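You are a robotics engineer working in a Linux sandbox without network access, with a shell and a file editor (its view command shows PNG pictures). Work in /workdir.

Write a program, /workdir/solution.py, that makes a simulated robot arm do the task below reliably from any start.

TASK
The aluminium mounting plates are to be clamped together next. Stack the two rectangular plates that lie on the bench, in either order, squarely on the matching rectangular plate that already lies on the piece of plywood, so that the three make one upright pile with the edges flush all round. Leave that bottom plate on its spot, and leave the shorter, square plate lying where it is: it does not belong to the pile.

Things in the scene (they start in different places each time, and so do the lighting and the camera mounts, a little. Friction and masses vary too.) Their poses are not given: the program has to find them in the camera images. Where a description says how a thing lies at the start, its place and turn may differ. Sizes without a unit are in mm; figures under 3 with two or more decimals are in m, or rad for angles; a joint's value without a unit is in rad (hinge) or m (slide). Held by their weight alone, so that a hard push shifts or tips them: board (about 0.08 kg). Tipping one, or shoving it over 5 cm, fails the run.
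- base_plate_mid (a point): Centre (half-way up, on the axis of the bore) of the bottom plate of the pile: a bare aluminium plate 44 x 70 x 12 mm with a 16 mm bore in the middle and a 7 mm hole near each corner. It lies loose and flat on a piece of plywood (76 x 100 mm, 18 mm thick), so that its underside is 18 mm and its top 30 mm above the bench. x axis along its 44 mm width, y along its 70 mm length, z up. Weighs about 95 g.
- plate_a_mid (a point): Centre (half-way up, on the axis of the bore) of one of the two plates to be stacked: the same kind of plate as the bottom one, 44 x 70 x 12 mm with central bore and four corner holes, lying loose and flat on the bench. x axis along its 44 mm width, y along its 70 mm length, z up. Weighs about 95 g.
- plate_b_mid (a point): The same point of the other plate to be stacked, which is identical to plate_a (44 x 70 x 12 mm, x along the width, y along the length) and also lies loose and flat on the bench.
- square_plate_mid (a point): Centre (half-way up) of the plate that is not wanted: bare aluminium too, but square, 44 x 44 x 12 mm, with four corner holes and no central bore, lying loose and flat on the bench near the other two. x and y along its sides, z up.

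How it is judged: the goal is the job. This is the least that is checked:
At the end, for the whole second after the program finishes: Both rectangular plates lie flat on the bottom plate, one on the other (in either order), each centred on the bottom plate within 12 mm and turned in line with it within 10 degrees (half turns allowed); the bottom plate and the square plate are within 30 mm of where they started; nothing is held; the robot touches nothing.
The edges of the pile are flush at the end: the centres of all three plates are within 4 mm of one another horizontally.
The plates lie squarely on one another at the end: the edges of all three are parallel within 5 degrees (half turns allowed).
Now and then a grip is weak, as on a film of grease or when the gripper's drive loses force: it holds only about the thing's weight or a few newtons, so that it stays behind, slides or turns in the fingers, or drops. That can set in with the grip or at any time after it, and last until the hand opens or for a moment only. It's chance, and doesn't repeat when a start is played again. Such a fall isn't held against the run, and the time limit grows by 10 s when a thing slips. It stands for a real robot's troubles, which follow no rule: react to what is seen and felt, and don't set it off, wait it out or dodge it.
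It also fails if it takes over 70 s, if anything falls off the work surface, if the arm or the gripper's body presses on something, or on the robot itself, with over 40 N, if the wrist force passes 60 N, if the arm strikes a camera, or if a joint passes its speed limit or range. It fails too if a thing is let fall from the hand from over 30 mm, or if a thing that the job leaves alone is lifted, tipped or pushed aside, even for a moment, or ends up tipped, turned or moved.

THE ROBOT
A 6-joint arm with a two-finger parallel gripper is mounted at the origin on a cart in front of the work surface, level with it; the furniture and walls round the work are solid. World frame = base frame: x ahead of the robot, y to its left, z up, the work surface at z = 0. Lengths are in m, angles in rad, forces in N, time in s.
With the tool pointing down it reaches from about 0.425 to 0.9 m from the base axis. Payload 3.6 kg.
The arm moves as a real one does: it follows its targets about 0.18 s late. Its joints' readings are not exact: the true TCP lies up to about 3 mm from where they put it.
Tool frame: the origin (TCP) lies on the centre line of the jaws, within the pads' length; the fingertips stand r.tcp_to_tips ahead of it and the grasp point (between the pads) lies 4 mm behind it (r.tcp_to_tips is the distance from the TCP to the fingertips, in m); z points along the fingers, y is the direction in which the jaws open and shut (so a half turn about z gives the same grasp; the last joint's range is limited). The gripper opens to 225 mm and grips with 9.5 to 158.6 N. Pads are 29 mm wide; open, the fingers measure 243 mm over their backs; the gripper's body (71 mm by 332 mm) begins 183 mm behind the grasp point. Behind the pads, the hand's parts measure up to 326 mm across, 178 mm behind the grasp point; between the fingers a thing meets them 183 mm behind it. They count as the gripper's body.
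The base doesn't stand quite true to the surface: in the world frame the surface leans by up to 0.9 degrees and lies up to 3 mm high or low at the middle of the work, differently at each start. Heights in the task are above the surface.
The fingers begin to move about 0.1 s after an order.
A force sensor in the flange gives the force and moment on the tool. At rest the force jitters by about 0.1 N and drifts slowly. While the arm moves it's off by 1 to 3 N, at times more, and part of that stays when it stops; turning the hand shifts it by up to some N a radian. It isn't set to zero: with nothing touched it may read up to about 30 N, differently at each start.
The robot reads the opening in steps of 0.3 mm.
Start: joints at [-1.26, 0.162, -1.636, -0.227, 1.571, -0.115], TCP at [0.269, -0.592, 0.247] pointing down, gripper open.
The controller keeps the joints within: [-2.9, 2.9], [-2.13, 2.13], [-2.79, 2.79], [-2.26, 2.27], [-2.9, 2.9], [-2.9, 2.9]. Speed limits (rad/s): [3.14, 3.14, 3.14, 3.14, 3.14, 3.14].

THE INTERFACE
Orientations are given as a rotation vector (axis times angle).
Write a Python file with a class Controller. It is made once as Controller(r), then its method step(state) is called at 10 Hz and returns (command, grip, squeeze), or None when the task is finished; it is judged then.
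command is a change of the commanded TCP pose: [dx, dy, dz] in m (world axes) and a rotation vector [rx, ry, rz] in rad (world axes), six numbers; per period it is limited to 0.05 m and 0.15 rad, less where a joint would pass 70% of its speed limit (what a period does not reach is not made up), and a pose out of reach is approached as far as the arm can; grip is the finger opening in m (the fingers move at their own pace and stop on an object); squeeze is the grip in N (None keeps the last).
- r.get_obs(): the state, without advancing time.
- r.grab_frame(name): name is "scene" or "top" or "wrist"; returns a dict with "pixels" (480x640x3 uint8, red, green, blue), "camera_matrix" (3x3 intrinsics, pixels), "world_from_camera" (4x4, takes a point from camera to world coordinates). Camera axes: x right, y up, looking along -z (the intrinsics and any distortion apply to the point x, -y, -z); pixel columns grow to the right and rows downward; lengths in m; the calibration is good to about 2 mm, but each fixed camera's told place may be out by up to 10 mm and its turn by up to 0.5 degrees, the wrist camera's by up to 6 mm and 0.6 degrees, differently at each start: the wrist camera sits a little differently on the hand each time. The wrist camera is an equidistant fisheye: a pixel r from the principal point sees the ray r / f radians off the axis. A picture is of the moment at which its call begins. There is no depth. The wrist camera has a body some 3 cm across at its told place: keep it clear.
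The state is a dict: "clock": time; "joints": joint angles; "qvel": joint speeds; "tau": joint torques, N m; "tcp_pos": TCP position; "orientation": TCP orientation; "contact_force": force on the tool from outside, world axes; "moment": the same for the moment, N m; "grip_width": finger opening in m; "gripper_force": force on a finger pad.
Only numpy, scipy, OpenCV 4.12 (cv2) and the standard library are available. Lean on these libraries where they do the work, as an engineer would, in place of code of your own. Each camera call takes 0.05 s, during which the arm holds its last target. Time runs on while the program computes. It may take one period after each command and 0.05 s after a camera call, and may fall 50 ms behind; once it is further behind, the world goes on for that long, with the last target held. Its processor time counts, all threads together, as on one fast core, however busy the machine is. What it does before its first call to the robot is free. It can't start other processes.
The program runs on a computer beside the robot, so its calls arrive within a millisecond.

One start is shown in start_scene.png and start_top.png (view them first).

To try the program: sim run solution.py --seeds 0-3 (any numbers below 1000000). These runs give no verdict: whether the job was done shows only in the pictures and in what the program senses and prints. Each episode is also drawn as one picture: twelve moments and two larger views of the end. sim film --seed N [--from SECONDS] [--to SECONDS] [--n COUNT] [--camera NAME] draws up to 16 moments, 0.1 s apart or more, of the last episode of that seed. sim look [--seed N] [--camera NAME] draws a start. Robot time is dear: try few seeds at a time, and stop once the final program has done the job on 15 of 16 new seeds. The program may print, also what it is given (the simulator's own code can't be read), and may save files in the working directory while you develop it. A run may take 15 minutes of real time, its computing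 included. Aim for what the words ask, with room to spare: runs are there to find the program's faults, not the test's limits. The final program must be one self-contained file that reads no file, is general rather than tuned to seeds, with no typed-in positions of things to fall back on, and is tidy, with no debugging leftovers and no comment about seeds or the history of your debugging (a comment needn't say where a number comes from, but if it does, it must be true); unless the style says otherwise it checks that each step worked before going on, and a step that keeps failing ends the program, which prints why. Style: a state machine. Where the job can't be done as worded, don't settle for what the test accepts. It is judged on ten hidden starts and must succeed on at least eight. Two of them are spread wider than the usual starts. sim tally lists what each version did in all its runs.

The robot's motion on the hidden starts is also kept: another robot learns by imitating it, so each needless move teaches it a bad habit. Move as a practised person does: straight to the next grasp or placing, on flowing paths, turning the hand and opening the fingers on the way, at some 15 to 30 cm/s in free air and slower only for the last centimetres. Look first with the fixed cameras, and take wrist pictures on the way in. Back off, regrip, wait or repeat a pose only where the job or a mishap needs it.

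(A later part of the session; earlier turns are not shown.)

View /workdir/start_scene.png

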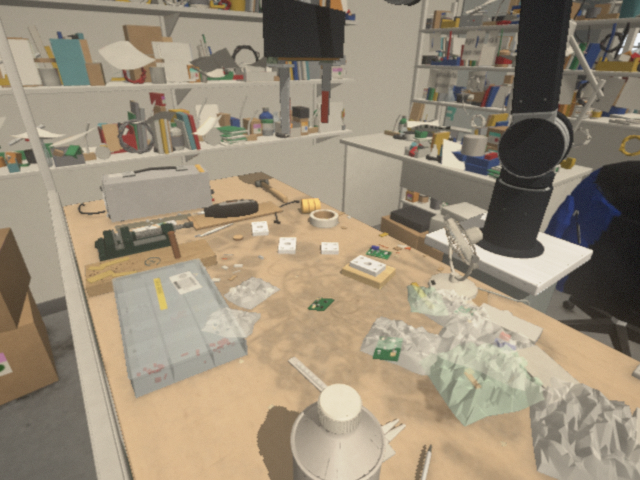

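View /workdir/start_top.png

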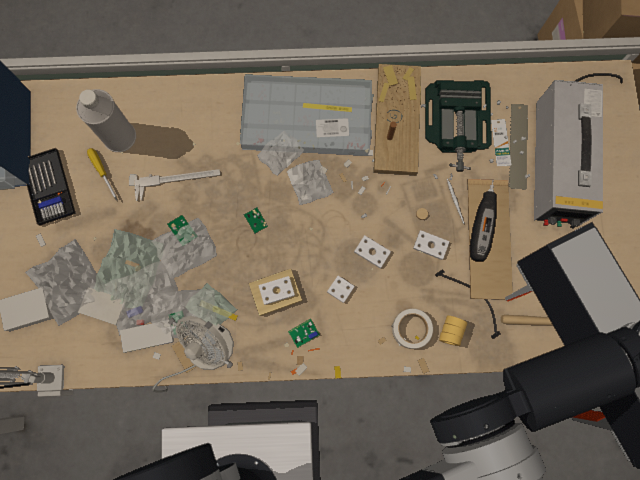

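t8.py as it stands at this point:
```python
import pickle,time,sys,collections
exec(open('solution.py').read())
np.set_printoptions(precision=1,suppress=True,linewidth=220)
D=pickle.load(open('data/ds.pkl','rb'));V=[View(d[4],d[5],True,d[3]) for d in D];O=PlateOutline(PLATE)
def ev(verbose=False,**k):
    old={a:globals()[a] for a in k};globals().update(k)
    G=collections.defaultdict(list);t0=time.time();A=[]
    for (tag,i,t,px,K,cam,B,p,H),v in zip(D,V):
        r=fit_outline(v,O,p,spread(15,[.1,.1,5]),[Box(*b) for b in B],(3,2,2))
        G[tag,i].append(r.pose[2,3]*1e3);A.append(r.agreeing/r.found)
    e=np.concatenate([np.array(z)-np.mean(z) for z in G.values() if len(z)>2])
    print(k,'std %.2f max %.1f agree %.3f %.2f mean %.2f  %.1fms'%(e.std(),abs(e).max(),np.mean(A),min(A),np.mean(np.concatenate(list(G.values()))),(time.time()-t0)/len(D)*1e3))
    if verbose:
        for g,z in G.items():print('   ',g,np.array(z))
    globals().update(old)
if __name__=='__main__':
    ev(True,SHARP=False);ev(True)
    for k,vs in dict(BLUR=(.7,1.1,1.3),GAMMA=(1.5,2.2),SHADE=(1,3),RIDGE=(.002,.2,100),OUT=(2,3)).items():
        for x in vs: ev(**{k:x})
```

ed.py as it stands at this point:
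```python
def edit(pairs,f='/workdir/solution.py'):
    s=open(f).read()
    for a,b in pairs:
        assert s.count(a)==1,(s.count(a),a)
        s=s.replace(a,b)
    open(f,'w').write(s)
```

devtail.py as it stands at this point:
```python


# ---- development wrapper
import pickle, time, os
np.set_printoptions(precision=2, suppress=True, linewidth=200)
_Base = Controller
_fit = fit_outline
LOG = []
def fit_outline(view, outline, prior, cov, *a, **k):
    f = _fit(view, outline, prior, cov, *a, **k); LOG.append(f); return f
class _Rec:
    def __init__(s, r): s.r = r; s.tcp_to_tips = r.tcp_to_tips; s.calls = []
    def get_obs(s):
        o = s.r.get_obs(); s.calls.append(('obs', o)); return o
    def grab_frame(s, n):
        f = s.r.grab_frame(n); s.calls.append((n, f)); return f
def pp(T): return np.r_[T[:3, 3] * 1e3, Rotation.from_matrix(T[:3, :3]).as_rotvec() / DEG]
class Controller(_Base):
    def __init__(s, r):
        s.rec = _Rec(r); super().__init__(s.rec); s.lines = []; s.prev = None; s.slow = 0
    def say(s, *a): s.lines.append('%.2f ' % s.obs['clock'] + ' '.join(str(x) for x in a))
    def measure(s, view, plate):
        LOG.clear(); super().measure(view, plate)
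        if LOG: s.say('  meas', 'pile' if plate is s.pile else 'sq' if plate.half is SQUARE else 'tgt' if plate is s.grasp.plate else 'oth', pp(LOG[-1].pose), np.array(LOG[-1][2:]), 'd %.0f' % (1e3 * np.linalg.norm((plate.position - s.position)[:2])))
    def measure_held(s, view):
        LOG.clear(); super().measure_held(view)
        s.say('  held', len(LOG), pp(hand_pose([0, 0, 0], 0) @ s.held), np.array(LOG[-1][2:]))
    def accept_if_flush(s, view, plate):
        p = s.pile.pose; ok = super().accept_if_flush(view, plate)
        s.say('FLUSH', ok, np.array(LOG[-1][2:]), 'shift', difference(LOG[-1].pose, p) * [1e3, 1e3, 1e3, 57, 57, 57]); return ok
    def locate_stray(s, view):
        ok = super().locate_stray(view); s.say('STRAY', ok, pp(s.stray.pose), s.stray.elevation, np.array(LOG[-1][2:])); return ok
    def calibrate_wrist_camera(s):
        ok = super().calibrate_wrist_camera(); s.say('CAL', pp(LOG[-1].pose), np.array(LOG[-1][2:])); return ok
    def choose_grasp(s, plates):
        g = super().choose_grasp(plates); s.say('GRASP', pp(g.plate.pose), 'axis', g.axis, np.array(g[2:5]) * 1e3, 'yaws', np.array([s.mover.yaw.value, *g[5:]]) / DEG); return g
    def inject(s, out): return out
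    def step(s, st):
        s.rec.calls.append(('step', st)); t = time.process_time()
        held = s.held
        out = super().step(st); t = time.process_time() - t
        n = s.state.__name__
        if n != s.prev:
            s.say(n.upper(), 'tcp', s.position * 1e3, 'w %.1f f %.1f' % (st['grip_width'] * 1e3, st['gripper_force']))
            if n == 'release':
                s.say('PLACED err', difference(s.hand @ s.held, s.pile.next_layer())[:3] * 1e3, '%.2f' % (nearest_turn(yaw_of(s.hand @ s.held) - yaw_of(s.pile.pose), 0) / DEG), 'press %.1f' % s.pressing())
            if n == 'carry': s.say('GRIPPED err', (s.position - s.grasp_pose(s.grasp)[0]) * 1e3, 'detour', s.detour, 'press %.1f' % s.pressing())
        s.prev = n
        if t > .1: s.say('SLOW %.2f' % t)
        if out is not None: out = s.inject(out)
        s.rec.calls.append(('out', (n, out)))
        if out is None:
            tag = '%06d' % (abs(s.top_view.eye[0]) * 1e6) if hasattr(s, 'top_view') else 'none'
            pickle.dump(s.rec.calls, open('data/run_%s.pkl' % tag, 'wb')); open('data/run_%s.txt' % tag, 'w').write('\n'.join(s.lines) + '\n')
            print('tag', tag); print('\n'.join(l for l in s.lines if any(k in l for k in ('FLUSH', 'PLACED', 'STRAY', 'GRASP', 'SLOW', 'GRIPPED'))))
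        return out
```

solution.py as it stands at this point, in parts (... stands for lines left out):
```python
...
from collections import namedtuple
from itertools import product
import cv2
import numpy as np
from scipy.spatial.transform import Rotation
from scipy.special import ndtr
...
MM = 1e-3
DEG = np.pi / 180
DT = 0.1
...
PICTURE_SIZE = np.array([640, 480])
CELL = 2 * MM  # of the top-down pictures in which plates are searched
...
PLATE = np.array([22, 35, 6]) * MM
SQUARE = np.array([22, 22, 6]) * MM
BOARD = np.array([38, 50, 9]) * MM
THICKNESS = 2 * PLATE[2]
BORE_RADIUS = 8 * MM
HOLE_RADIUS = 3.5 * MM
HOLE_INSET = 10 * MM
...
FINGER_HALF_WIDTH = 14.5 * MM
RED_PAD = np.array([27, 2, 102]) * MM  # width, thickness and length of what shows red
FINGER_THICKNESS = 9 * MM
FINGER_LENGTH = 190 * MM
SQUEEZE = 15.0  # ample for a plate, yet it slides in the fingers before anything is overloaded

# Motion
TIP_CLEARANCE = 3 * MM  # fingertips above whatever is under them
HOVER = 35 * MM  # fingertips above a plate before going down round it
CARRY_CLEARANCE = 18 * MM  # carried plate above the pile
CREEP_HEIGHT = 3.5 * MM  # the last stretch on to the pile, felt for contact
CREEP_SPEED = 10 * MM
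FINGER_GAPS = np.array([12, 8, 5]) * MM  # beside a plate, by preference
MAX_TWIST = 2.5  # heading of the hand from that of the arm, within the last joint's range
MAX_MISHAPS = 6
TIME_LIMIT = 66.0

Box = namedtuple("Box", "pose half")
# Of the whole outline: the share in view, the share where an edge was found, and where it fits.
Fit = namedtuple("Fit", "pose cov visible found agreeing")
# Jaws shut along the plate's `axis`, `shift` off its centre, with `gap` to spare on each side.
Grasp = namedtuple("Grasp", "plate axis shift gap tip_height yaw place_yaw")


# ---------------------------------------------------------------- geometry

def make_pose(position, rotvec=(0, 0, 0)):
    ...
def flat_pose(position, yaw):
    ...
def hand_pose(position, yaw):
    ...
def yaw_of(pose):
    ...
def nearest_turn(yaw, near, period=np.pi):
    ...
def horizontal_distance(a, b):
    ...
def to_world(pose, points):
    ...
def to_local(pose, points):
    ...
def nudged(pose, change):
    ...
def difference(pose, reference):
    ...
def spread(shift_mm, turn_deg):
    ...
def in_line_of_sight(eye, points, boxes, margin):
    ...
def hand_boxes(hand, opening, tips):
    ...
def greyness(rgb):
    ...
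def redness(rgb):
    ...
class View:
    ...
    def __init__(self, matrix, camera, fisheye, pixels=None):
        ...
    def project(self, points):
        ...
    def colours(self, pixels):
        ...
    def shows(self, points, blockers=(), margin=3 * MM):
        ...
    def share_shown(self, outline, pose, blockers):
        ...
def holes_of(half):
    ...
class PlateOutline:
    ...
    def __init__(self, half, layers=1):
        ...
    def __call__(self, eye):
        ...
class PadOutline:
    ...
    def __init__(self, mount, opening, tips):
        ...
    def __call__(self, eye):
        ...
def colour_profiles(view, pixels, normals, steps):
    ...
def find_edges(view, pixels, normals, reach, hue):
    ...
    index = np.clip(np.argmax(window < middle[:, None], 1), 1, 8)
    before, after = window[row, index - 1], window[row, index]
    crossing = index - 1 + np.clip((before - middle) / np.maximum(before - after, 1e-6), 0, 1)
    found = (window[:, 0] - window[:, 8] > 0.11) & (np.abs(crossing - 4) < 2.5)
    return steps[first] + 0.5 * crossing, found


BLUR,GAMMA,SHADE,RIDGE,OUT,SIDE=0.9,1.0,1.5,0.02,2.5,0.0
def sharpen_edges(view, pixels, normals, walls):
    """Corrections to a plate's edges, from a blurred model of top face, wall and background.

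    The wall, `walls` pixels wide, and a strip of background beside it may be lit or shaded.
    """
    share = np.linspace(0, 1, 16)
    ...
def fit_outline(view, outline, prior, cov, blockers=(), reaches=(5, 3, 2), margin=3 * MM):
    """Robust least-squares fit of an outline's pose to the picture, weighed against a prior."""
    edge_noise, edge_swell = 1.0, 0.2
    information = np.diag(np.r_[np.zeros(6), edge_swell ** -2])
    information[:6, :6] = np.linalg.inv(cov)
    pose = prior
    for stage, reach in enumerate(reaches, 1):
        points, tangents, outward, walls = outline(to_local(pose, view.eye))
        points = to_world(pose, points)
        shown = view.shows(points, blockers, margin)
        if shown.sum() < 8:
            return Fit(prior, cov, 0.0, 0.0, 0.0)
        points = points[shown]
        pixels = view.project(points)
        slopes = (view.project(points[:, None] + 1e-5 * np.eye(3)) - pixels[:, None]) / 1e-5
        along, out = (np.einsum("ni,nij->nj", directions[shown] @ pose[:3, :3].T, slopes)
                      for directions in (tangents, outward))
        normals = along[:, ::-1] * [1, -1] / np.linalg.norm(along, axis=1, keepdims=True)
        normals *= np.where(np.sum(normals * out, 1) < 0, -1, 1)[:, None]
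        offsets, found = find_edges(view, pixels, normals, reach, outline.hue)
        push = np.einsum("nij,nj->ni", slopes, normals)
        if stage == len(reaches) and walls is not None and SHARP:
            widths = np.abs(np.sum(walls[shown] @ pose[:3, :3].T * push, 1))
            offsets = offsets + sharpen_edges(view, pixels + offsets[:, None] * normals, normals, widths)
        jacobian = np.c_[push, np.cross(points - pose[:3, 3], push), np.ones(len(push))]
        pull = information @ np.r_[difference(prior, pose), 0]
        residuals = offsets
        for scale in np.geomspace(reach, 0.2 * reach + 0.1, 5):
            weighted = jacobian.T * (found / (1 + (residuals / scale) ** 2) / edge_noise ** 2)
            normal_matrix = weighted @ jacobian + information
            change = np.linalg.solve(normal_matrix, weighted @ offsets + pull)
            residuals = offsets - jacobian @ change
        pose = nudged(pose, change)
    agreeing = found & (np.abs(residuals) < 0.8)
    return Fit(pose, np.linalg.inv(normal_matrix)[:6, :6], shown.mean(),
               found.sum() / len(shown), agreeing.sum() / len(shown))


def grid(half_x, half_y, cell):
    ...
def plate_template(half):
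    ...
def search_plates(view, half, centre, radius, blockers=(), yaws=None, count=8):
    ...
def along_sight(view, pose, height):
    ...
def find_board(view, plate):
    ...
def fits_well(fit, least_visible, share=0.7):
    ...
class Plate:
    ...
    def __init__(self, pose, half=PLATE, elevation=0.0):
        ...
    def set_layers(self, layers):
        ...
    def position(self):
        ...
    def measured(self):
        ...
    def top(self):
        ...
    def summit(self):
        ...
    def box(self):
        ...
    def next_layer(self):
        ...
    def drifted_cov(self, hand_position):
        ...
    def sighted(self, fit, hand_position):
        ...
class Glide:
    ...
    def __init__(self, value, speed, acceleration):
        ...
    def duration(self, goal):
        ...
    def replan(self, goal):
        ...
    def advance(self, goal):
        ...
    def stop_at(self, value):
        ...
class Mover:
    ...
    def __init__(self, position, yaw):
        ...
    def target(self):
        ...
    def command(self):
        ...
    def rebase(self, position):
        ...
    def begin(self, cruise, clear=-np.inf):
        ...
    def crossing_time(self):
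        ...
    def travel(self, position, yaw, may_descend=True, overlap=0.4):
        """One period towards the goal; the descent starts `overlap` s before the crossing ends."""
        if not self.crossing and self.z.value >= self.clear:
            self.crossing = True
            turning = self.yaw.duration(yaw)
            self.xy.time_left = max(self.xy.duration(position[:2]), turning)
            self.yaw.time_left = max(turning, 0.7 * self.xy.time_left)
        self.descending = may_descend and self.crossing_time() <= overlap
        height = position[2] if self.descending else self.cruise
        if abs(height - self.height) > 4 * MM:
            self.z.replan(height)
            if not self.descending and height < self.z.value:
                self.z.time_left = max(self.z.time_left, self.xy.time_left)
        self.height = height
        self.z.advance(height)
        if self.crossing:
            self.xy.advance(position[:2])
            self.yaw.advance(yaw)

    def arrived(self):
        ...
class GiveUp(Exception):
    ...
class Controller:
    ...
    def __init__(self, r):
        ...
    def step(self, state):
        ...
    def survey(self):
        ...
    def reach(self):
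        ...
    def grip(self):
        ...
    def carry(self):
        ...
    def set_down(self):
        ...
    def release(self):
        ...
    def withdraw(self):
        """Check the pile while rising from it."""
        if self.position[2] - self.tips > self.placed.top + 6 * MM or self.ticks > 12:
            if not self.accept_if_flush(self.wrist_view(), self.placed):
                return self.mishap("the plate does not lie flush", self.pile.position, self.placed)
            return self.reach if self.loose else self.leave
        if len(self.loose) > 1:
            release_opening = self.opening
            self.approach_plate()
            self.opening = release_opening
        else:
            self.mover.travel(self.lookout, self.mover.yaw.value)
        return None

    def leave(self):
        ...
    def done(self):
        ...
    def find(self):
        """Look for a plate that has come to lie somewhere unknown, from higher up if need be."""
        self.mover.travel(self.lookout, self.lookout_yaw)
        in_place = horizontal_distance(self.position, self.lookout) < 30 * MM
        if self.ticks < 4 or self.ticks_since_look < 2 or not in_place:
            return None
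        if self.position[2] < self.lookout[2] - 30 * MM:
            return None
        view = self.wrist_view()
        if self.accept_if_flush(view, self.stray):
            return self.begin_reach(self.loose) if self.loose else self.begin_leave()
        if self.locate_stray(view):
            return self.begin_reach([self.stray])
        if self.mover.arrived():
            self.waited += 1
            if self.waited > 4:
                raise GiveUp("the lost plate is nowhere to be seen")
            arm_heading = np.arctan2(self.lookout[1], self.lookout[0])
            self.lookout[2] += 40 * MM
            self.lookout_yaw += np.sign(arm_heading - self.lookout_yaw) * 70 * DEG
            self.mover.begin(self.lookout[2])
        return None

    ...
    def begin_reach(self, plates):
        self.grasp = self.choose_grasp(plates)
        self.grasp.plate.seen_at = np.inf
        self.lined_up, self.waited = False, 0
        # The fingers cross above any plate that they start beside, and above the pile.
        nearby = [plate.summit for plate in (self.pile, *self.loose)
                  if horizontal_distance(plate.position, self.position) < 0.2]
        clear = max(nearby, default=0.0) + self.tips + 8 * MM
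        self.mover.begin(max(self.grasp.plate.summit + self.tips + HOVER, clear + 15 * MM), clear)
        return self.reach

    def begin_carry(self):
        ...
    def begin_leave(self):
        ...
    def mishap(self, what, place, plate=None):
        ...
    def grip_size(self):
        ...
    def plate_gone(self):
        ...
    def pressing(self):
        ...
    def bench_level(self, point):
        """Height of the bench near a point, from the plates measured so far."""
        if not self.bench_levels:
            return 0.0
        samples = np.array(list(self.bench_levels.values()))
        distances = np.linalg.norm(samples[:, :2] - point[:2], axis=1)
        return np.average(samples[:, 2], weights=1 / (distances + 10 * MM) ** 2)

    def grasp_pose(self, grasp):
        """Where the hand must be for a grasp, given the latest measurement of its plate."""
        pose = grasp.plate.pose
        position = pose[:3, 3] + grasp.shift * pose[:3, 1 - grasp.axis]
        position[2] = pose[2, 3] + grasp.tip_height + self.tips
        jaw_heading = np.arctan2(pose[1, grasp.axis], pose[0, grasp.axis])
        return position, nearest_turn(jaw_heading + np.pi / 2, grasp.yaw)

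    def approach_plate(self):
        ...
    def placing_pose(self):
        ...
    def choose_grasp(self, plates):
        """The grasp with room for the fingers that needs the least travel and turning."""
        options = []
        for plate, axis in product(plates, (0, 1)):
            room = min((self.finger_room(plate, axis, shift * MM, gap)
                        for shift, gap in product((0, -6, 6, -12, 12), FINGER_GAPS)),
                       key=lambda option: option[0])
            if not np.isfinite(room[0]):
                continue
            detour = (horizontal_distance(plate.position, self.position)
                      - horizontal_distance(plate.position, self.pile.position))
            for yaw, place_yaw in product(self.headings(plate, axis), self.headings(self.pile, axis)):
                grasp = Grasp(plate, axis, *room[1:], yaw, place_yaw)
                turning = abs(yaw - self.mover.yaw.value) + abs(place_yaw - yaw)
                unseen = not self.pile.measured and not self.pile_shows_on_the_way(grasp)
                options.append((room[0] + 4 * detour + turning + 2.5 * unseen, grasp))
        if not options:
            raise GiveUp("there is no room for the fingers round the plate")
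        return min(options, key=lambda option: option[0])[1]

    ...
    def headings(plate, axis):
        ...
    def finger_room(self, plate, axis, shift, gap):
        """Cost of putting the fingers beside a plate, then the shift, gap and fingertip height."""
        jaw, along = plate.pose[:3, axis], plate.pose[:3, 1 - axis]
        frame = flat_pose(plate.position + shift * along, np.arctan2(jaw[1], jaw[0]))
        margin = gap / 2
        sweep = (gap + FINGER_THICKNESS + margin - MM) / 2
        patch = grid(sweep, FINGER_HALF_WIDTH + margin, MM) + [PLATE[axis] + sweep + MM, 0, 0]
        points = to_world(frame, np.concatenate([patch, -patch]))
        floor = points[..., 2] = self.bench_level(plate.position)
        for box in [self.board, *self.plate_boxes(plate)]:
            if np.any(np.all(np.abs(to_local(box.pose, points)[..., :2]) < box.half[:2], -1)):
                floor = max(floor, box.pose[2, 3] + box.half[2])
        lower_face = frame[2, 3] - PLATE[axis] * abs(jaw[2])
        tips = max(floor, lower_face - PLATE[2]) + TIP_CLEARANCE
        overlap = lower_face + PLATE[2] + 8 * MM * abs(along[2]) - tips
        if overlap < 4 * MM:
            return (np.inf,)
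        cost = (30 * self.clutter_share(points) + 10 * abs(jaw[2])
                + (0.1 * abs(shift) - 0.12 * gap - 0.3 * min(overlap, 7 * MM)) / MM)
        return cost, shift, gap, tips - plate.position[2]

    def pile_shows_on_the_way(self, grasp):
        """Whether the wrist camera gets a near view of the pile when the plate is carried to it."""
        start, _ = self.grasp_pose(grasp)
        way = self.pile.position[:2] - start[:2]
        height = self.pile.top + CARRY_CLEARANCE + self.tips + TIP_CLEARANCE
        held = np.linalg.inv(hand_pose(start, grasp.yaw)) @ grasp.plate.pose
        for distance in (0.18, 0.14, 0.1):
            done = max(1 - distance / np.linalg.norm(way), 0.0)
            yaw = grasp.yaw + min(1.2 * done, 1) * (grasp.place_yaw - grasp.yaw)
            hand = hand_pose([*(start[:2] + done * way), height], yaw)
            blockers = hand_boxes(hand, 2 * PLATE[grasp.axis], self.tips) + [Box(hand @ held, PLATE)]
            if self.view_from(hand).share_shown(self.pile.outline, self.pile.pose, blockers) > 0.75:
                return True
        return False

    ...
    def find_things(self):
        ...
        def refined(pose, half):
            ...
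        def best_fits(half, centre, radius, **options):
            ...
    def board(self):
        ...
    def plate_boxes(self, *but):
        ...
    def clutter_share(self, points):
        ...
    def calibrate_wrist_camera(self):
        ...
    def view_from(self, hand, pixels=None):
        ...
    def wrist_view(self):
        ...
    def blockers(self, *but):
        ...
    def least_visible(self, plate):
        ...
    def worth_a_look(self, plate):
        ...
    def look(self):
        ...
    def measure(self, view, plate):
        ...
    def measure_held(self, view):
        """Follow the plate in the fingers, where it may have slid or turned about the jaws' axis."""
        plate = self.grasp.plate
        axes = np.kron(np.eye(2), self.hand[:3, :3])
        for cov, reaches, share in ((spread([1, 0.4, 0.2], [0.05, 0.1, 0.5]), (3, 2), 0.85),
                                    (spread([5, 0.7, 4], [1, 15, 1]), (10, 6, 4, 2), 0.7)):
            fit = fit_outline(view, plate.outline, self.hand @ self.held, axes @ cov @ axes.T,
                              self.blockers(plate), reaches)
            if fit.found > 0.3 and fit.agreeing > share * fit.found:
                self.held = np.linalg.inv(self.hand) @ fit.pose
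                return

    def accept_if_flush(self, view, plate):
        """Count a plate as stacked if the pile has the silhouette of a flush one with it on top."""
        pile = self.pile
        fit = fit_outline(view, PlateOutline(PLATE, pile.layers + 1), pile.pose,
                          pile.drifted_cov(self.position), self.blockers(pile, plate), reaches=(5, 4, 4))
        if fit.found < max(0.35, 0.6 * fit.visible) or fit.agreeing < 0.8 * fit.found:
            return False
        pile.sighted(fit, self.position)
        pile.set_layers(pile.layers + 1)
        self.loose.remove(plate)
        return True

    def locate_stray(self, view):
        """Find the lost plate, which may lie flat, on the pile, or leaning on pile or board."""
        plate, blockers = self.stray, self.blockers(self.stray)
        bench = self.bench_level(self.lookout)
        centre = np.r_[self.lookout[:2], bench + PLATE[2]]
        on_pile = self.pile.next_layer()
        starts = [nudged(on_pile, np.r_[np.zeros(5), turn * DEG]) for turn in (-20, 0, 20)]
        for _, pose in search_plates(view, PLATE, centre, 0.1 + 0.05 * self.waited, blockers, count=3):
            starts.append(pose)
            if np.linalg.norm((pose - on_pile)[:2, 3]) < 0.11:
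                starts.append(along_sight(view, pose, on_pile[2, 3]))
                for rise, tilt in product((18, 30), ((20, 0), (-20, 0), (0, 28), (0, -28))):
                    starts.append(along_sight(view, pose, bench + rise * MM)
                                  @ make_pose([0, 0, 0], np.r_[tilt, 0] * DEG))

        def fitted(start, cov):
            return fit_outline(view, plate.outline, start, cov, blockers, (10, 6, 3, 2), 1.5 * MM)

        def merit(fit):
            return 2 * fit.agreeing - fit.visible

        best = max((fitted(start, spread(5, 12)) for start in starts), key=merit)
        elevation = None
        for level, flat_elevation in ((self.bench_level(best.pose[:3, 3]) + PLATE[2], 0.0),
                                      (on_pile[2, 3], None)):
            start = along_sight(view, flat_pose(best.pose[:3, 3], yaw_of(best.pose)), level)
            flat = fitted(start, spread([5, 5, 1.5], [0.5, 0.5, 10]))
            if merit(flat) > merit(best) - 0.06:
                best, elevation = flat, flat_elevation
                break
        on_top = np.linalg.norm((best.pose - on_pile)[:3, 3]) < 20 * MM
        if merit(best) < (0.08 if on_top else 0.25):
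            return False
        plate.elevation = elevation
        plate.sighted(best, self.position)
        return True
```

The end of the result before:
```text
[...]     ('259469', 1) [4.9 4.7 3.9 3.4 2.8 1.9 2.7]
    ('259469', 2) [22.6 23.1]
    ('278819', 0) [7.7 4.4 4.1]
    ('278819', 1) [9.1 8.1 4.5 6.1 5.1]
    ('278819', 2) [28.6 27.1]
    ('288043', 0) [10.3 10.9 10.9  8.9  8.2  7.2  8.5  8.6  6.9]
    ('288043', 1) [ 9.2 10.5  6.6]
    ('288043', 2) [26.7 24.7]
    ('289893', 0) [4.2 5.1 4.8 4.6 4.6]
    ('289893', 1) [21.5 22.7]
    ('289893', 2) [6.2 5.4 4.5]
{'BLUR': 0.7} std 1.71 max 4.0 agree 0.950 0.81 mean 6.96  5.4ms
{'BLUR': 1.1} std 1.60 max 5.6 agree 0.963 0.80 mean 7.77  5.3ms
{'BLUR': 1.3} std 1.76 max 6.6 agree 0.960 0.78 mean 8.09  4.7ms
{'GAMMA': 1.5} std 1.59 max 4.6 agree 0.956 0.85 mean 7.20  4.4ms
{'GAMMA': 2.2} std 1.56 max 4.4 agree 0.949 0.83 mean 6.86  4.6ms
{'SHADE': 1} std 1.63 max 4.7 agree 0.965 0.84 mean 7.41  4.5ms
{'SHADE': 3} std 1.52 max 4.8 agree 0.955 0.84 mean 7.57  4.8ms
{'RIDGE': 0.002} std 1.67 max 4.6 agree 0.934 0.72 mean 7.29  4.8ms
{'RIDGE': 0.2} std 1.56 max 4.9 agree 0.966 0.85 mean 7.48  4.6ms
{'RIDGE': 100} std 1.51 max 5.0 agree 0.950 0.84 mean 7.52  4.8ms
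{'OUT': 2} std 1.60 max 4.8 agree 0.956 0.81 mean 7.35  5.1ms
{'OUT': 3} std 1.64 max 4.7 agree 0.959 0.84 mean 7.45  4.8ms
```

```bash
cd /workdir; cat > t9.py <<'E'
from t8 import *
import t8,copy
def sub(mask):
    o=copy.copy(O);o.points,o.outward,o.radius=O.points[mask],O.outward[mask],O.radius[mask];return o
holes=sub((O.radius>0)&(O.radius<.005));outer=sub(O.radius==0)
t8.RIDGE=.2;t8.SHADE=3
last=None;R=[]
for (tag,i,t,px,K,cam,B,p,H),v in sorted(zip(D,V),key=lambda x:x[0][:3]):
    z=[]
    for sh in (False,True):
        t8.SHARP=sh
        for o in (O,outer,holes):
            z.append(fit_outline(v,o,p,spread(30,[.1,.1,5]),[Box(*b) for b in B],(3,2,2)).pose[2,3]*1e3)
    if (tag,i)!=last:print()
    last=tag,i
    print(tag,i,'%.1f'%t,np.array(z),'uv',v.project(p[:3,3]).round(),'h %.0f'%(H[2,3]*1e3),'rel %.0f'%(nearest_turn(yaw_of(p)-yaw_of(H),0)/DEG),'xy',p[:2,3]*1e3)
print({d[0]:d[4].ravel()[[0,2,5]] for d in D})
E
python3 t9.py
```

```text

252365 0 2.0 [5.4 1.2 8.6 7.1 5.4 4.2] uv [224. 120.] h 133 rel -46 xy [ 588.2 -332.3]
252365 0 2.2 [ 4.9  4.2 -1.5  3.8  1.4 -2.5] uv [267. 144.] h 109 rel -61 xy [ 588.9 -332.6]
252365 0 2.5 [ 2.4  1.4 -2.9  3.1 -1.  -4.4] uv [294. 179.] h 87 rel -73 xy [ 589.5 -332.5]
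252365 0 2.7 [ 3.4  2.1 -2.9  2.6  0.3 -8.6] uv [306. 214.] h 67 rel -82 xy [ 590.  -332.6]
252365 0 3.0 [ 2.2  0.7 -0.8  1.7  0.3  4.3] uv [303. 241.] h 47 rel -88 xy [ 590.2 -332.9]

252365 1 5.2 [3.3 2.1 3.5 4.2 2.2 3.5] uv [188. 155.] h 59 rel -63 xy [ 513.7 -122.5]
252365 1 5.6 [ 5.2  0.6  8.   6.4  2.2 13. ] uv [258. 214.] h 59 rel -75 xy [ 514.8 -121.8]
252365 1 9.4 [ 6.4  3.8 10.1  6.6  4.1  7.9] uv [305. 255.] h 72 rel 90 xy [ 515.3 -121.1]

252365 2 5.9 [27.  24.9 28.9 27.5 24.8 25.2] uv [243. 118.] h 59 rel -88 xy [484.7  52.9]
252365 2 6.2 [24.9 22.7 22.9 25.4 22.2 21. ] uv [272. 178.] h 59 rel 89 xy [485.   53.6]

257625 0 1.3 [ 2.1 -0.8  2.7  1.8  1.   2.7] uv [215. 170.] h 173 rel 66 xy [ 455.3 -402.6]
257625 0 1.7 [ 2.8  3.3 -1.3  2.7  2.3 -4.1] uv [314. 169.] h 126 rel 45 xy [ 456.5 -402.7]
257625 0 1.9 [-0.1  0.1 -2.4  1.3 -0.2 -3.3] uv [377. 200.] h 98 rel 37 xy [ 457.  -402.6]
257625 0 2.2 [-1.4 -2.  -1.  -1.5 -2.8 -1. ] uv [423. 228.] h 74 rel 35 xy [ 457.4 -402.7]
257625 0 2.4 [-1.  -1.6 -0.6 -0.7 -1.6 -0.6] uv [453. 245.] h 51 rel 35 xy [ 458.  -402.7]
257625 0 3.8 [-1.9 -2.4 -1.7 -1.2 -2.3 -1.7] uv [479. 258.] h 6 rel 35 xy [ 458.  -403.1]
257625 0 8.0 [1.9 1.7 0.1 2.6 0.9 1.5] uv [312. 260.] h 67 rel 0 xy [ 457.1 -403.6]
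257625 0 8.3 [-0.5 -1.2  0.6 -1.6 -3.2  0.1] uv [298. 255.] h 52 rel 0 xy [ 456.5 -404. ]
257625 0 9.5 [-4.3 -5.9 -4.  -2.4 -4.8 -4. ] uv [294. 267.] h 6 rel -0 xy [ 456. -404.]

257625 1 1.7 [2.7 2.1 3.2 2.6 1.3 3.2] uv [180. 201.] h 126 rel 10 xy [ 446.  -245.8]
257625 1 1.9 [ 0.8 -0.9  1.9  1.3 -1.7  5.2] uv [226. 211.] h 98 rel 2 xy [ 446.5 -245.3]
257625 1 2.2 [ 0.2 -1.  -1.2  0.9 -1.7  0.9] uv [264. 233.] h 74 rel -0 xy [ 447.1 -245.2]
257625 1 2.4 [-0.  -1.1 -2.1  0.2 -1.8 -0.6] uv [288. 251.] h 51 rel -0 xy [ 447.4 -245.4]
257625 1 3.8 [-1.  -3.1 -0.6 -0.1 -2.5 -0.6] uv [294. 267.] h 6 rel 0 xy [ 447.1 -245.3]

257625 2 4.5 [19.8 19.1 19.7 20.1 19.3 19.7] uv [157. 250.] h 56 rel -1 xy [458.2 -72.7]

259469 0 1.4 [4.1 3.9 4.7 8.1 9.9 4.7] uv [192. 203.] h 161 rel 41 xy [ 475.8 -401.9]
259469 0 1.7 [ 3.6  3.3  0.3  3.7  3.  -0. ] uv [232. 200.] h 123 rel 26 xy [ 476.8 -401.9]
259469 0 1.9 [ 1.4  1.3 -0.5  1.1 -0.5 -2.2] uv [268. 217.] h 91 rel 13 xy [ 477.4 -401.9]
259469 0 2.2 [ 0.4  0.5  0.8  1.5 -0.4 -0.4] uv [290. 243.] h 65 rel 4 xy [ 477.5 -402.4]
259469 0 3.5 [-2.3 -3.3 -2.   0.9 -1.3 -2. ] uv [297. 271.] h 8 rel 0 xy [ 476.4 -402.6]

259469 1 4.4 [ 5.2  3.7 22.9  4.4  3.1 27.5] uv [243. 130.] h 62 rel -18 xy [ 604.6 -275.4]
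259469 1 4.9 [4.  5.1 0.4 4.3 3.  1.2] uv [327.  91.] h 62 rel -0 xy [ 605.6 -274.3]
259469 1 9.7 [ 3.9  2.2  1.9  3.5 -0.4  2.9] uv [367. 142.] h 76 rel 1 xy [ 607.1 -276.5]
259469 1 10.0 [ 2.7  0.9  1.1  3.6 -0.4  2.7] uv [338. 193.] h 76 rel 0 xy [ 606.6 -277.1]
259469 1 10.2 [3.9 1.9 1.9 4.4 2.1 3.8] uv [314. 233.] h 69 rel 0 xy [ 606.2 -277.5]
259469 1 10.5 [3.1 1.2 4.6 2.9 1.5 7.5] uv [302. 256.] h 46 rel 0 xy [ 606.  -277.6]
259469 1 11.7 [3.5 2.  3.8 2.6 1.4 3.8] uv [296. 272.] h 8 rel 0 xy [ 606.1 -277.3]

259469 2 6.0 [22.5 20.3 21.1 22.4 20.1 20.8] uv [300. 218.] h 61 rel 0 xy [478.7 -66.1]
259469 2 6.5 [22.4 20.1 20.9 22.8 20.  20.7] uv [298. 192.] h 59 rel 0 xy [479.5 -66.3]

278819 0 1.9 [7.1 6.9 3.8 8.1 6.9 3.5] uv [267. 190.] h 100 rel -70 xy [ 535.6 -405.1]
278819 0 2.4 [3.7 2.5 4.5 4.8 2.9 7.6] uv [294. 249.] h 54 rel -88 xy [ 535.7 -405.4]
278819 0 3.5 [ 2.8  1.7  9.1  4.3  2.8 10.9] uv [295. 271.] h 11 rel 90 xy [ 535.7 -405.8]

278819 1 4.2 [7.4 6.5 7.6 9.7 8.8 7.6] uv [179. 176.] h 62 rel -38 xy [ 517.3 -227.8]
278819 1 4.6 [6.7 4.8 3.6 8.5 6.6 3.1] uv [272. 203.] h 63 rel -58 xy [ 517.8 -226.9]
278819 1 7.6 [3.9 3.6 4.1 4.9 3.5 4.1] uv [314. 295.] h 80 rel -90 xy [ 518.3 -227.2]
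278819 1 8.0 [ 6.6  4.3  9.4  6.4  3.8 10.1] uv [297. 257.] h 62 rel 90 xy [ 518.3 -226.8]
278819 1 9.2 [ 4.9  3.5 11.8  5.6  3.5 13.7] uv [295. 271.] h 12 rel 90 xy [ 518.5 -226.9]

278819 2 4.8 [27.8 27.  27.5 29.2 27.9 27.5] uv [217. 129.] h 63 rel -77 xy [469.2 -83.6]
278819 2 5.2 [26.9 25.  23.8 27.2 24.6 25.1] uv [277. 203.] h 63 rel -89 xy [469.7 -82.6]

288043 0 2.6 [12.1 10.5  7.1  9.4  9.   3.5] uv [297. 118.] h 123 rel -39 xy [ 567.2 -337.1]
288043 0 2.9 [12.  10.8  7.6 10.1  9.2  3.5] uv [319. 152.] h 106 rel -53 xy [ 567.9 -336.9]
288043 0 3.1 [11.9 10.3  6.8 10.5  8.7  4.3] uv [326. 187.] h 91 rel -65 xy [ 568.5 -336.8]
288043 0 3.4 [9.7 8.3 4.1 9.  6.2 5.1] uv [324. 217.] h 76 rel -76 xy [ 569. -337.]
288043 0 3.6 [6.8 4.9 6.1 8.5 5.3 8.5] uv [315. 238.] h 64 rel -84 xy [ 569.1 -337.5]
288043 0 5.2 [ 4.4  2.1 12.8  6.7  4.6  8.4] uv [295. 263.] h 16 rel 90 xy [ 569.  -338.1]
288043 0 5.7 [ 7.3  4.4 15.   8.2  5.1 12. ] uv [294. 250.] h 58 rel -90 xy [ 565.5 -335.5]
288043 0 6.0 [ 7.4  4.6 12.6  8.4  5.4  9.1] uv [295. 247.] h 70 rel -90 xy [ 565.6 -335.6]
288043 0 7.6 [ 4.2  2.2 13.3  6.7  4.6  8.4] uv [295. 263.] h 15 rel 90 xy [ 565.3 -336.1]

288043 1 8.5 [ 8.1  5.1 17.6  9.4  8.1 12.7] uv [217. 125.] h 60 rel -51 xy [ 486.  -124.9]
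288043 1 8.8 [ 7.1  1.9 19.9 11.   8.3 22.9] uv [250. 220.] h 60 rel -44 xy [ 486.3 -124.2]
288043 1 15.5 [5.3 4.1 5.4 7.  6.4 5.4] uv [469. 192.] h 30 rel 47 xy [ 487.9 -123.2]

288043 2 9.2 [26.7 24.3 30.4 26.7 25.1 23.4] uv [225. 149.] h 60 rel 90 xy [468.9  40. ]
288043 2 9.4 [26.9 23.8 29.3 25.3 22.2 25.4] uv [260. 201.] h 60 rel 90 xy [469.5  40.7]

289893 0 1.6 [ 4.   1.3  6.1  4.4  0.4 10. ] uv [250. 216.] h 104 rel -83 xy [ 483.3 -441.8]
289893 0 2.0 [ 3.7  1.6 12.   5.1  2.9 14.1] uv [289. 263.] h 46 rel 90 xy [ 483.7 -442.3]
289893 0 3.6 [ 3.   0.4 15.7  4.1  2.4 15.3] uv [291. 265.] h 53 rel 89 xy [ 481.4 -438.5]
289893 0 3.9 [ 4.   1.1 14.7  5.4  2.9 15.6] uv [292. 262.] h 64 rel 89 xy [ 481.5 -438.7]
289893 0 4.3 [ 3.1  1.  15.7  4.3  2.6 13.4] uv [292. 267.] h 40 rel 90 xy [ 481.5 -438.5]

289893 1 7.0 [19.  16.8 18.8 21.7 20.  18.8] uv [161. 168.] h 61 rel -50 xy [412.  -67.7]
289893 1 7.3 [23.5 20.6 25.2 22.6 19.6 23.6] uv [245. 195.] h 61 rel -70 xy [414.4 -68.7]

289893 2 10.2 [4.8 3.2 5.1 6.6 5.4 5.1] uv [315. 286.] h 73 rel 1 xy [ 410.6 -292.7]
289893 2 10.7 [ 5.3  3.  11.4  5.6  2.7 11.6] uv [289. 254.] h 61 rel 0 xy [ 410.4 -293. ]
289893 2 11.9 [4.7 2.7 4.9 4.7 2.4 4.9] uv [289. 270.] h 10 rel 0 xy [ 410.3 -292.5]
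{'252365': array([371.6, 321.4, 236.9]), '257625': array([371.6, 321.4, 236.9]), '259469': array([371.6, 321.4, 236.9]), '278819': array([371.6, 321.4, 236.9]), '288043': array([371.6, 321.4, 236.9]), '289893': array([371.6, 321.4, 236.9])}
```

```bash
cd /workdir; python3 - <<'E'
from ed import edit
edit([
("0.9,1.0,1.5,0.02,2.5,0.0","0.9,1.0,3,0.2,2.5,0.0"),
('''# Of the whole outline: the share in view, the share where an edge was found, and where it fits.
Fit = namedtuple("Fit", "pose cov visible found agreeing")''','''# Of the whole outline: the share in view, the share where an edge was found, and where it fits;
# `misfit` is the distance in pixels within which most of the found edges lie.
Fit = namedtuple("Fit", "pose cov visible found agreeing misfit")'''),
("return Fit(prior, cov, 0.0, 0.0, 0.0)","return Fit(prior, cov, 0.0, 0.0, 0.0, np.inf)"),
('''    agreeing = found & (np.abs(residuals) < 0.8)
''','''    agreeing = found & (np.abs(residuals) < 1.0)
    misfit = np.percentile(np.abs(residuals[found]), 85) if found.any() else np.inf
'''),
("agreeing.sum() / len(shown))","agreeing.sum() / len(shown), misfit)"),
("max(turning, 0.7 * self.xy.time_left)","max(turning, self.xy.time_left - 2 * DT)"),
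("TIP_CLEARANCE = 3 * MM","TIP_CLEARANCE = 3.5 * MM"),
('''        for distance in (0.18, 0.14, 0.1):
            done = max(1 - distance / np.linalg.norm(way), 0.0)
''','''        good_views = 0
        for distance in (0.19, 0.16, 0.13, 0.1, 0.07):
            done = max(1 - distance / np.linalg.norm(way), 0.0)
'''),
('''            if self.view_from(hand).share_shown(self.pile.outline, self.pile.pose, blockers) > 0.75:
                return True
        return False
''','''            shown = self.view_from(hand).share_shown(self.pile.outline, self.pile.pose, blockers)
            good_views += shown > 0.7
        return good_views >= 3
'''),
('''        for cov, reaches, share in ((spread([1, 0.4, 0.2], [0.05, 0.1, 0.5]), (3, 2), 0.85),
                                    (spread([5, 0.7, 4], [1, 15, 1]), (10, 6, 4, 2), 0.7)):
            fit = fit_outline(view, plate.outline, self.hand @ self.held, axes @ cov @ axes.T,
                              self.blockers(plate), reaches)
            if fit.found > 0.3 and fit.agreeing > share * fit.found:
''','''        for cov, reaches in ((spread([1, 0.4, 0.2], [0.05, 0.1, 0.5]), (4, 3)),
                             (spread([5, 0.7, 3], [1, 15, 1]), (10, 6, 4, 3))):
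            fit = fit_outline(view, plate.outline, self.hand @ self.held, axes @ cov @ axes.T,
                              self.blockers(plate), reaches)
            if fit.found > max(0.45, 0.7 * fit.visible) and fit.misfit < 1.3:
'''),
("    def accept_if_flush(self, view, plate):","    def accept_if_flush(self, view, plate, tolerance):"),
("fit.agreeing < 0.8 * fit.found:","fit.misfit > tolerance:"),
("self.accept_if_flush(self.wrist_view(), self.placed)","self.accept_if_flush(self.wrist_view(), self.placed, 1.4)"),
("self.accept_if_flush(view, self.stray)","self.accept_if_flush(view, self.stray, 1.0)"),
('''            room = min((self.finger_room(plate, axis, shift * MM, gap)
                        for shift, gap in product((0, -6, 6, -12, 12), FINGER_GAPS)),
                       key=lambda option: option[0])
''','''            room = (np.inf,)
            for gap, shift in product(FINGER_GAPS, np.array([0, -6, 6, -12, 12]) * MM):
                awkwardness = (0.1 * abs(shift) + 0.12 * (FINGER_GAPS[0] - gap)) / MM
                if awkwardness < room[0]:
                    risk, tip_height = self.finger_room(plate, axis, shift, gap)
                    room = min(room, (awkwardness + risk, shift, gap, tip_height))
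'''),
('"""Cost of putting the fingers beside a plate, then the shift, gap and fingertip height."""','"""The risk in putting the fingers beside a plate, and the tips\' height above its centre."""'),
('''        sweep = (gap + FINGER_THICKNESS + margin - MM) / 2
        patch = grid(sweep, FINGER_HALF_WIDTH + margin, MM) + [PLATE[axis] + sweep + MM, 0, 0]
''','''        sweep = (gap + FINGER_THICKNESS + margin + 2 * MM) / 2
        patch = grid(sweep, FINGER_HALF_WIDTH + margin, MM) + [PLATE[axis] + sweep - 2 * MM, 0, 0]
'''),
('''        if overlap < 4 * MM:
            return (np.inf,)
        cost = (30 * self.clutter_share(points) + 10 * abs(jaw[2])
                + (0.1 * abs(shift) - 0.12 * gap - 0.3 * min(overlap, 7 * MM)) / MM)
        return cost, shift, gap, tips - plate.position[2]
''','''        if overlap < 4 * MM:
            return np.inf, 0.0
        risk = 30 * self.clutter_share(points) + 10 * abs(jaw[2]) + 0.3 * max(7 - overlap / MM, 0)
        return risk, tips - plate.position[2]
'''),
('''        def merit(fit):
            return 2 * fit.agreeing - fit.visible
''','''        def merit(fit):
            return 2 * fit.agreeing - fit.visible if self.could_rest(fit.pose) else -1.0
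'''),
('''        if merit(best) < (0.08 if on_top else 0.25):
            return False
        plate.elevation = elevation
        plate.sighted(best, self.position)
        return True
''','''        if merit(best) < (0.15 if on_top else 0.25):
            # A plate that is only a little askew on the pile shows just as a taller pile.
            taller = self.fit_pile(view, plate, self.pile.layers + 1)
            if taller.found < 0.35 or taller.misfit > 4:
                return False
            if taller.misfit > self.fit_pile(view, plate, self.pile.layers).misfit:
                return False
            best = taller._replace(pose=nudged(taller.pose, difference(on_pile, self.pile.pose)))
            elevation = None
        plate.elevation = elevation
        plate.sighted(best, self.position)
        return True

    def could_rest(self, pose):
        """Whether a plate could lie so: neither in the air nor sunk into anything."""
        underside = to_world(pose, grid(*(PLATE[:2] - 4 * MM), 3 * MM) - [0, 0, PLATE[2]])
        heights = underside[..., 2] - self.floor_under(underside, self.plate_boxes(self.stray))
        return -5 * MM < heights.min() < 8 * MM
'''),
('''        fit = fit_outline(view, PlateOutline(PLATE, pile.layers + 1), pile.pose,
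                          pile.drifted_cov(self.position), self.blockers(pile, plate), reaches=(5, 4, 4))
''','''        fit = self.fit_pile(view, plate, pile.layers + 1)
'''),
('''    def accept_if_flush(''','''    def fit_pile(self, view, plate, layers):
        """Fit a flush pile of so many layers, one of which may be the given plate."""
        return fit_outline(view, PlateOutline(PLATE, layers), self.pile.pose,
                           self.pile.drifted_cov(self.position), self.blockers(self.pile, plate), (6, 6, 6))

    def accept_if_flush('''),
('''        floor = points[..., 2] = self.bench_level(plate.position)
        for box in [self.board, *self.plate_boxes(plate)]:
            if np.any(np.all(np.abs(to_local(box.pose, points)[..., :2]) < box.half[:2], -1)):
                floor = max(floor, box.pose[2, 3] + box.half[2])
''','''        points[..., 2] = self.bench_level(plate.position)
        floor = self.floor_under(points, self.plate_boxes(plate)).max()
'''),
('''    def grasp_pose(self''','''    def floor_under(self, points, plate_boxes):
        """Height of the bench, the board or one of the plates under each point of a grid."""
        floor = np.full(points.shape[:-1], self.bench_level(points.mean((0, 1))))
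        for box in (self.board, *plate_boxes):
            over = np.all(np.abs(to_local(box.pose, points)[..., :2]) < box.half[:2], -1)
            floor[over] = np.maximum(floor[over], box.pose[2, 3] + box.half[2])
        return floor

    def grasp_pose(self'''),
("        self.grasp.plate.seen_at = np.inf\n","        if self.grasp.plate.elevation is not None:\n            self.grasp.plate.seen_at = np.inf\n"),
])
edit([("def accept_if_flush(s, view, plate):","def accept_if_flush(s, view, plate, tol):"),("super().accept_if_flush(view, plate)","super().accept_if_flush(view, plate, tol)"),
("        held = s.held\n","        pz = s.pile.position[2] if hasattr(s, 'pile') else 0\n"),
("'press %.1f' % s.pressing())\n            if n == 'carry'","'press %.1f dz %.1f' % (s.pressing(), 1e3 * (s.pile.position[2] - pz)))\n            if n == 'carry'")],'devtail.py')
E
cat > touch.py <<'E'
_Dev = Controller
class Controller(_Dev):
    touched = None
    def grip(s):
        if s.touched is s.grasp: return super().grip()
        return s.feel
    def feel(s):
        if s.ticks < 4:
            s.f0 = s.obs['contact_force'][2]; s.z0 = float(s.mover.z.value); s.hit = None; return
        if s.hit is None:
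            if s.obs['contact_force'][2] - s.f0 > 2.5:
                s.hit = s.ticks
                s.say('GRASP TOUCH true_z %.2f est %.2f' % ((s.position[2] - s.tips + .006) * 1e3, s.grasp.plate.position[2] * 1e3), s.grasp.plate.position[:2] * 1e3)
                s.mover.z.stop_at(s.z0 + .012)
            else: s.mover.z.stop_at(s.mover.z.value - .0004)
        elif s.ticks == s.hit + 5: s.mover.z.stop_at(s.z0)
        elif s.ticks == s.hit + 11:
            s.touched = s.grasp; return s.grip
E
cat solution.py devtail.py touch.py > dev.py; mkdir -p old; mv data/run_* old/; sim run dev.py --seeds 4,10,11,20,23
```

```text
seed 4: ran (21.77 s, 0.33 s of it while the program computed)
  peaks (forces smoothed over 0.04 s; joint_speed as a share of its limit): {'wrist_N': 28.41, 'joint_speed': 0.48}
  printed:
    Both plates lie flush on the bottom plate.
    tag 288043
    0.00 GRASP [ 560.67 -334.02    6.01    0.     -0.     -0.92] axis 0 [ 0.  12.  -2.5] yaws [-65.6   89.08  71.31]
    0.00 SLOW 0.41
    6.47 GRASP TOUCH true_z 7.24 est 9.06 [ 569.31 -336.69]
    8.07 GRIPPED err [ 0.2  -0.41  0.7 ] detour False press 0.0
    11.07 PLACED err [ 0.02 -0.01  0.01] -0.01 press 8.1 dz 1.3
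    11.28 GRASP [ 487.33 -124.03    8.75    0.      0.     32.09] axis 1 [ 0.  12.  -2.5] yaws [ 72.11  32.09 -17.89]
    11.78 FLUSH True [1.   1.   0.99 0.59] shift [ 0.72 -0.51 -0.92 -0.24  0.36  0.03]
    14.97 GRASP TOUCH true_z 7.71 est 8.34 [ 487.39 -123.19]
    16.57 GRIPPED err [-0.03  0.07 -0.09] detour False press 0.0
    19.43 PLACED err [-0.07  0.42  0.12] 0.01 press 0.3 dz 0.0
    20.02 FLUSH True [1.   1.   0.99 0.5 ] shift [ 0.13  0.12 -0.25  0.28  0.9   0.02]
seed 10: ran (19.56 s, 0.31 s of it while the program computed)
  peaks (forces smoothed over 0.04 s; joint_speed as a share of its limit): {'wrist_N': 34.49, 'joint_speed': 0.45}
  printed:
    Both plates lie flush on the bottom plate.
    tag 278850
    0.00 GRASP [ 436.63 -208.23    6.02   -0.     -0.02  167.01] axis 1 [ 0.   12.   -2.51] yaws [-65.6  -12.99 -14.35]
    0.00 SLOW 0.39
    4.56 GRASP TOUCH true_z 6.75 est 6.24 [ 435.49 -211.67]
    6.16 GRIPPED err [ 0.14 -0.35  0.61] detour False press 0.0
    8.51 PLACED err [ 0.33 -0.1   0.02] -0.01 press 2.6 dz 0.4
    8.71 GRASP [ 452.81 -398.69    7.71    0.      0.     35.26] axis 0 [ 0.  12.  -2.5] yaws [ -13.77  -54.74 -103.64]
    9.21 FLUSH True [1.   1.   1.   0.32] shift [ 0.8  -0.09 -0.63  0.23  0.52 -0.02]
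    12.91 GRASP TOUCH true_z 5.36 est 6.01 [ 453.09 -400.31]
    14.51 GRIPPED err [ 0.06 -0.04  0.09] detour False press 0.0
    17.21 PLACED err [ 0.92 -0.26  0.04] 0.02 press 13.4 dz 2.0
    17.91 FLUSH True [1.   1.   0.96 0.87] shift [ 0.72 -0.13  0.72  0.86  0.9   0.06]
seed 11: ran (30.54 s, 0.49 s of it while the program computed)
  peaks (forces smoothed over 0.04 s; joint_speed as a share of its limit): {'wrist_N': 14.0, 'joint_speed': 0.49}
  printed:
    9.9 s: the plate does not lie flush
    Both plates lie flush on the bottom plate.
    tag 242947
    0.00 GRASP [ 536.52 -408.27    6.      0.      0.     84.95] axis 0 [ 0.  12.  -2.5] yaws [-65.6   -5.05  73.82]
    0.00 SLOW 0.42
    4.19 GRASP TOUCH true_z 2.51 est 2.14 [ 547.8  -408.51]
    5.79 GRIPPED err [ 0.24 -0.22  0.66] detour False press 0.0
    9.19 PLACED err [-0.22 -0.12  1.11] 0.03 press 0.6 dz 0.0
    9.39 GRASP [ 539.42 -318.56   -0.62    0.      0.     58.59] axis 1 [ 0.   12.   -2.46] yaws [ 75.57  58.59 -14.88]
    9.89 FLUSH False [1.   1.   0.74 1.41] shift [ 0.86 -0.42  0.81 -0.46  0.4  -0.16]
    10.24 FLUSH False [1.   1.   0.79 1.09] shift [ 0.82 -0.22  0.6  -0.91 -0.97 -0.29]
    10.24 STRAY True [424.81 -59.99  30.21   0.01   0.   164.93] None [0.35 0.35 0.35 0.09]
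    10.24 GRASP [424.81 -59.99  30.21   0.01   0.   164.93] axis 0 [ 0.  12.  -2.5] yaws [74.26 74.93 75.12]
    10.24 SLOW 0.20
    15.64 GRASP TOUCH true_z 18.78 est 30.21 [424.81 -59.99]
    17.24 GRIPPED err [ 0.01  0.19 -0.05] detour True press 0.0
    19.44 PLACED err [ 0.63 -0.5   0.02] 0.01 press 12.5 dz 2.5
    19.64 GRASP [ 539.42 -318.56   -0.62    0.      0.     58.59] axis 1 [ 0.   12.   -2.46] yaws [ 74.25  58.59 -15.75]
    20.14 FLUSH True [1.   1.   0.98 0.43] shift [ 1.95 -0.18 -0.67 -0.06  0.7   0.1 ]
    23.69 GRASP TOUCH true_z 2.29 est 2.90 [ 541.73 -321.81]
    25.29 GRIPPED err [-0.18 -0.42  0.03] detour False press 0.0
    28.19 PLACED err [ 0.88 -0.2   0.  ] 0.01 press 10.8 dz -0.9
    28.89 FLUSH True [1.   1.   0.96 0.73] shift [-0.13 -0.1  -0.4   0.27  1.08 -0.08]
seed 20: ran (18.39 s, 0.34 s of it while the program computed)
  peaks (forces smoothed over 0.04 s; joint_speed as a share of its limit): {'wrist_N': 18.36, 'joint_speed': 0.46}
  printed:
    Both plates lie flush on the bottom plate.
    tag 269972
    0.00 GRASP [ 568.18 -406.87    6.     -0.     -0.      0.94] axis 1 [ 0.  12.  -2.5] yaws [-65.6    0.94  31.35]
    0.00 SLOW 0.41
    4.29 GRASP TOUCH true_z 7.48 est 7.00 [ 566.55 -394.23]
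    5.89 GRIPPED err [ 0.19 -0.42  0.72] detour False press 0.0
    8.64 PLACED err [ 1.02 -0.25  0.02] -0.00 press 11.5 dz 1.1
    8.84 GRASP [ 524.68 -222.94    3.73    0.      0.     81.11] axis 0 [ 0.   12.   -2.49] yaws [ 31.22  -8.89 -58.86]
    9.34 FLUSH True [1.   1.   0.98 0.37] shift [ 0.92 -0.04 -0.62 -0.1   0.27 -0.06]
    11.99 GRASP TOUCH true_z 5.73 est 4.47 [ 524.73 -221.92]
    13.59 GRIPPED err [ 0.03  0.05 -0.07] detour False press 0.0
    16.04 PLACED err [ 0.68 -0.08  0.03] 0.01 press 8.1 dz -0.2
    16.74 FLUSH True [1.   0.99 0.98 0.72] shift [0.65 0.16 0.08 0.28 1.   0.01]
seed 23: ran (18.84 s, 0.24 s of it while the program computed)
  peaks (forces smoothed over 0.04 s; joint_speed as a share of its limit): {'wrist_N': 17.51, 'joint_speed': 0.19}
  printed:
    Both plates lie flush on the bottom plate.
    tag 251119
    0.00 GRASP [ 497.45 -346.22    6.02   -0.01    0.01  118.69] axis 1 [ 0.  12.  -2.5] yaws [-65.6  -61.31  -6.63]
    0.00 SLOW 0.34
    4.14 GRASP TOUCH true_z 8.11 est 8.45 [ 494.08 -339.3 ]
    5.74 GRIPPED err [ 0.18 -0.36  0.64] detour False press 0.0
    8.54 PLACED err [ 1.19 -0.24  0.02] 0.00 press 9.3 dz 2.2
    8.74 GRASP [ 590.84 -228.28    7.53    0.      0.    158.12] axis 1 [ 0.  12.  -2.5] yaws [ -6.16 -21.88  -5.99]
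    9.24 FLUSH True [1.   1.   0.98 0.47] shift [ 1.24  0.16 -1.66 -0.02  0.39 -0.16]
    12.64 GRASP TOUCH true_z 7.86 est 8.58 [ 590.61 -229.08]
    14.24 GRIPPED err [ 0.    0.02 -0.01] detour False press 0.0
    16.49 PLACED err [ 0.85 -0.23  0.02] 0.01 press 12.1 dz 2.1
    17.19 FLUSH True [1.   1.   0.96 0.59] shift [ 0.52  0.14 -0.66  0.23  1.32  0.06]
seed 4 drawn, picture: /workdir/pics/film_15_4.png
seed 10 drawn, picture: /workdir/pics/film_15_10.png
seed 11 drawn, picture: /workdir/pics/film_15_11.png
seed 20 drawn, picture: /workdir/pics/film_15_20.png
seed 23 drawn, picture: /workdir/pics/film_15_23.png
5 run
```

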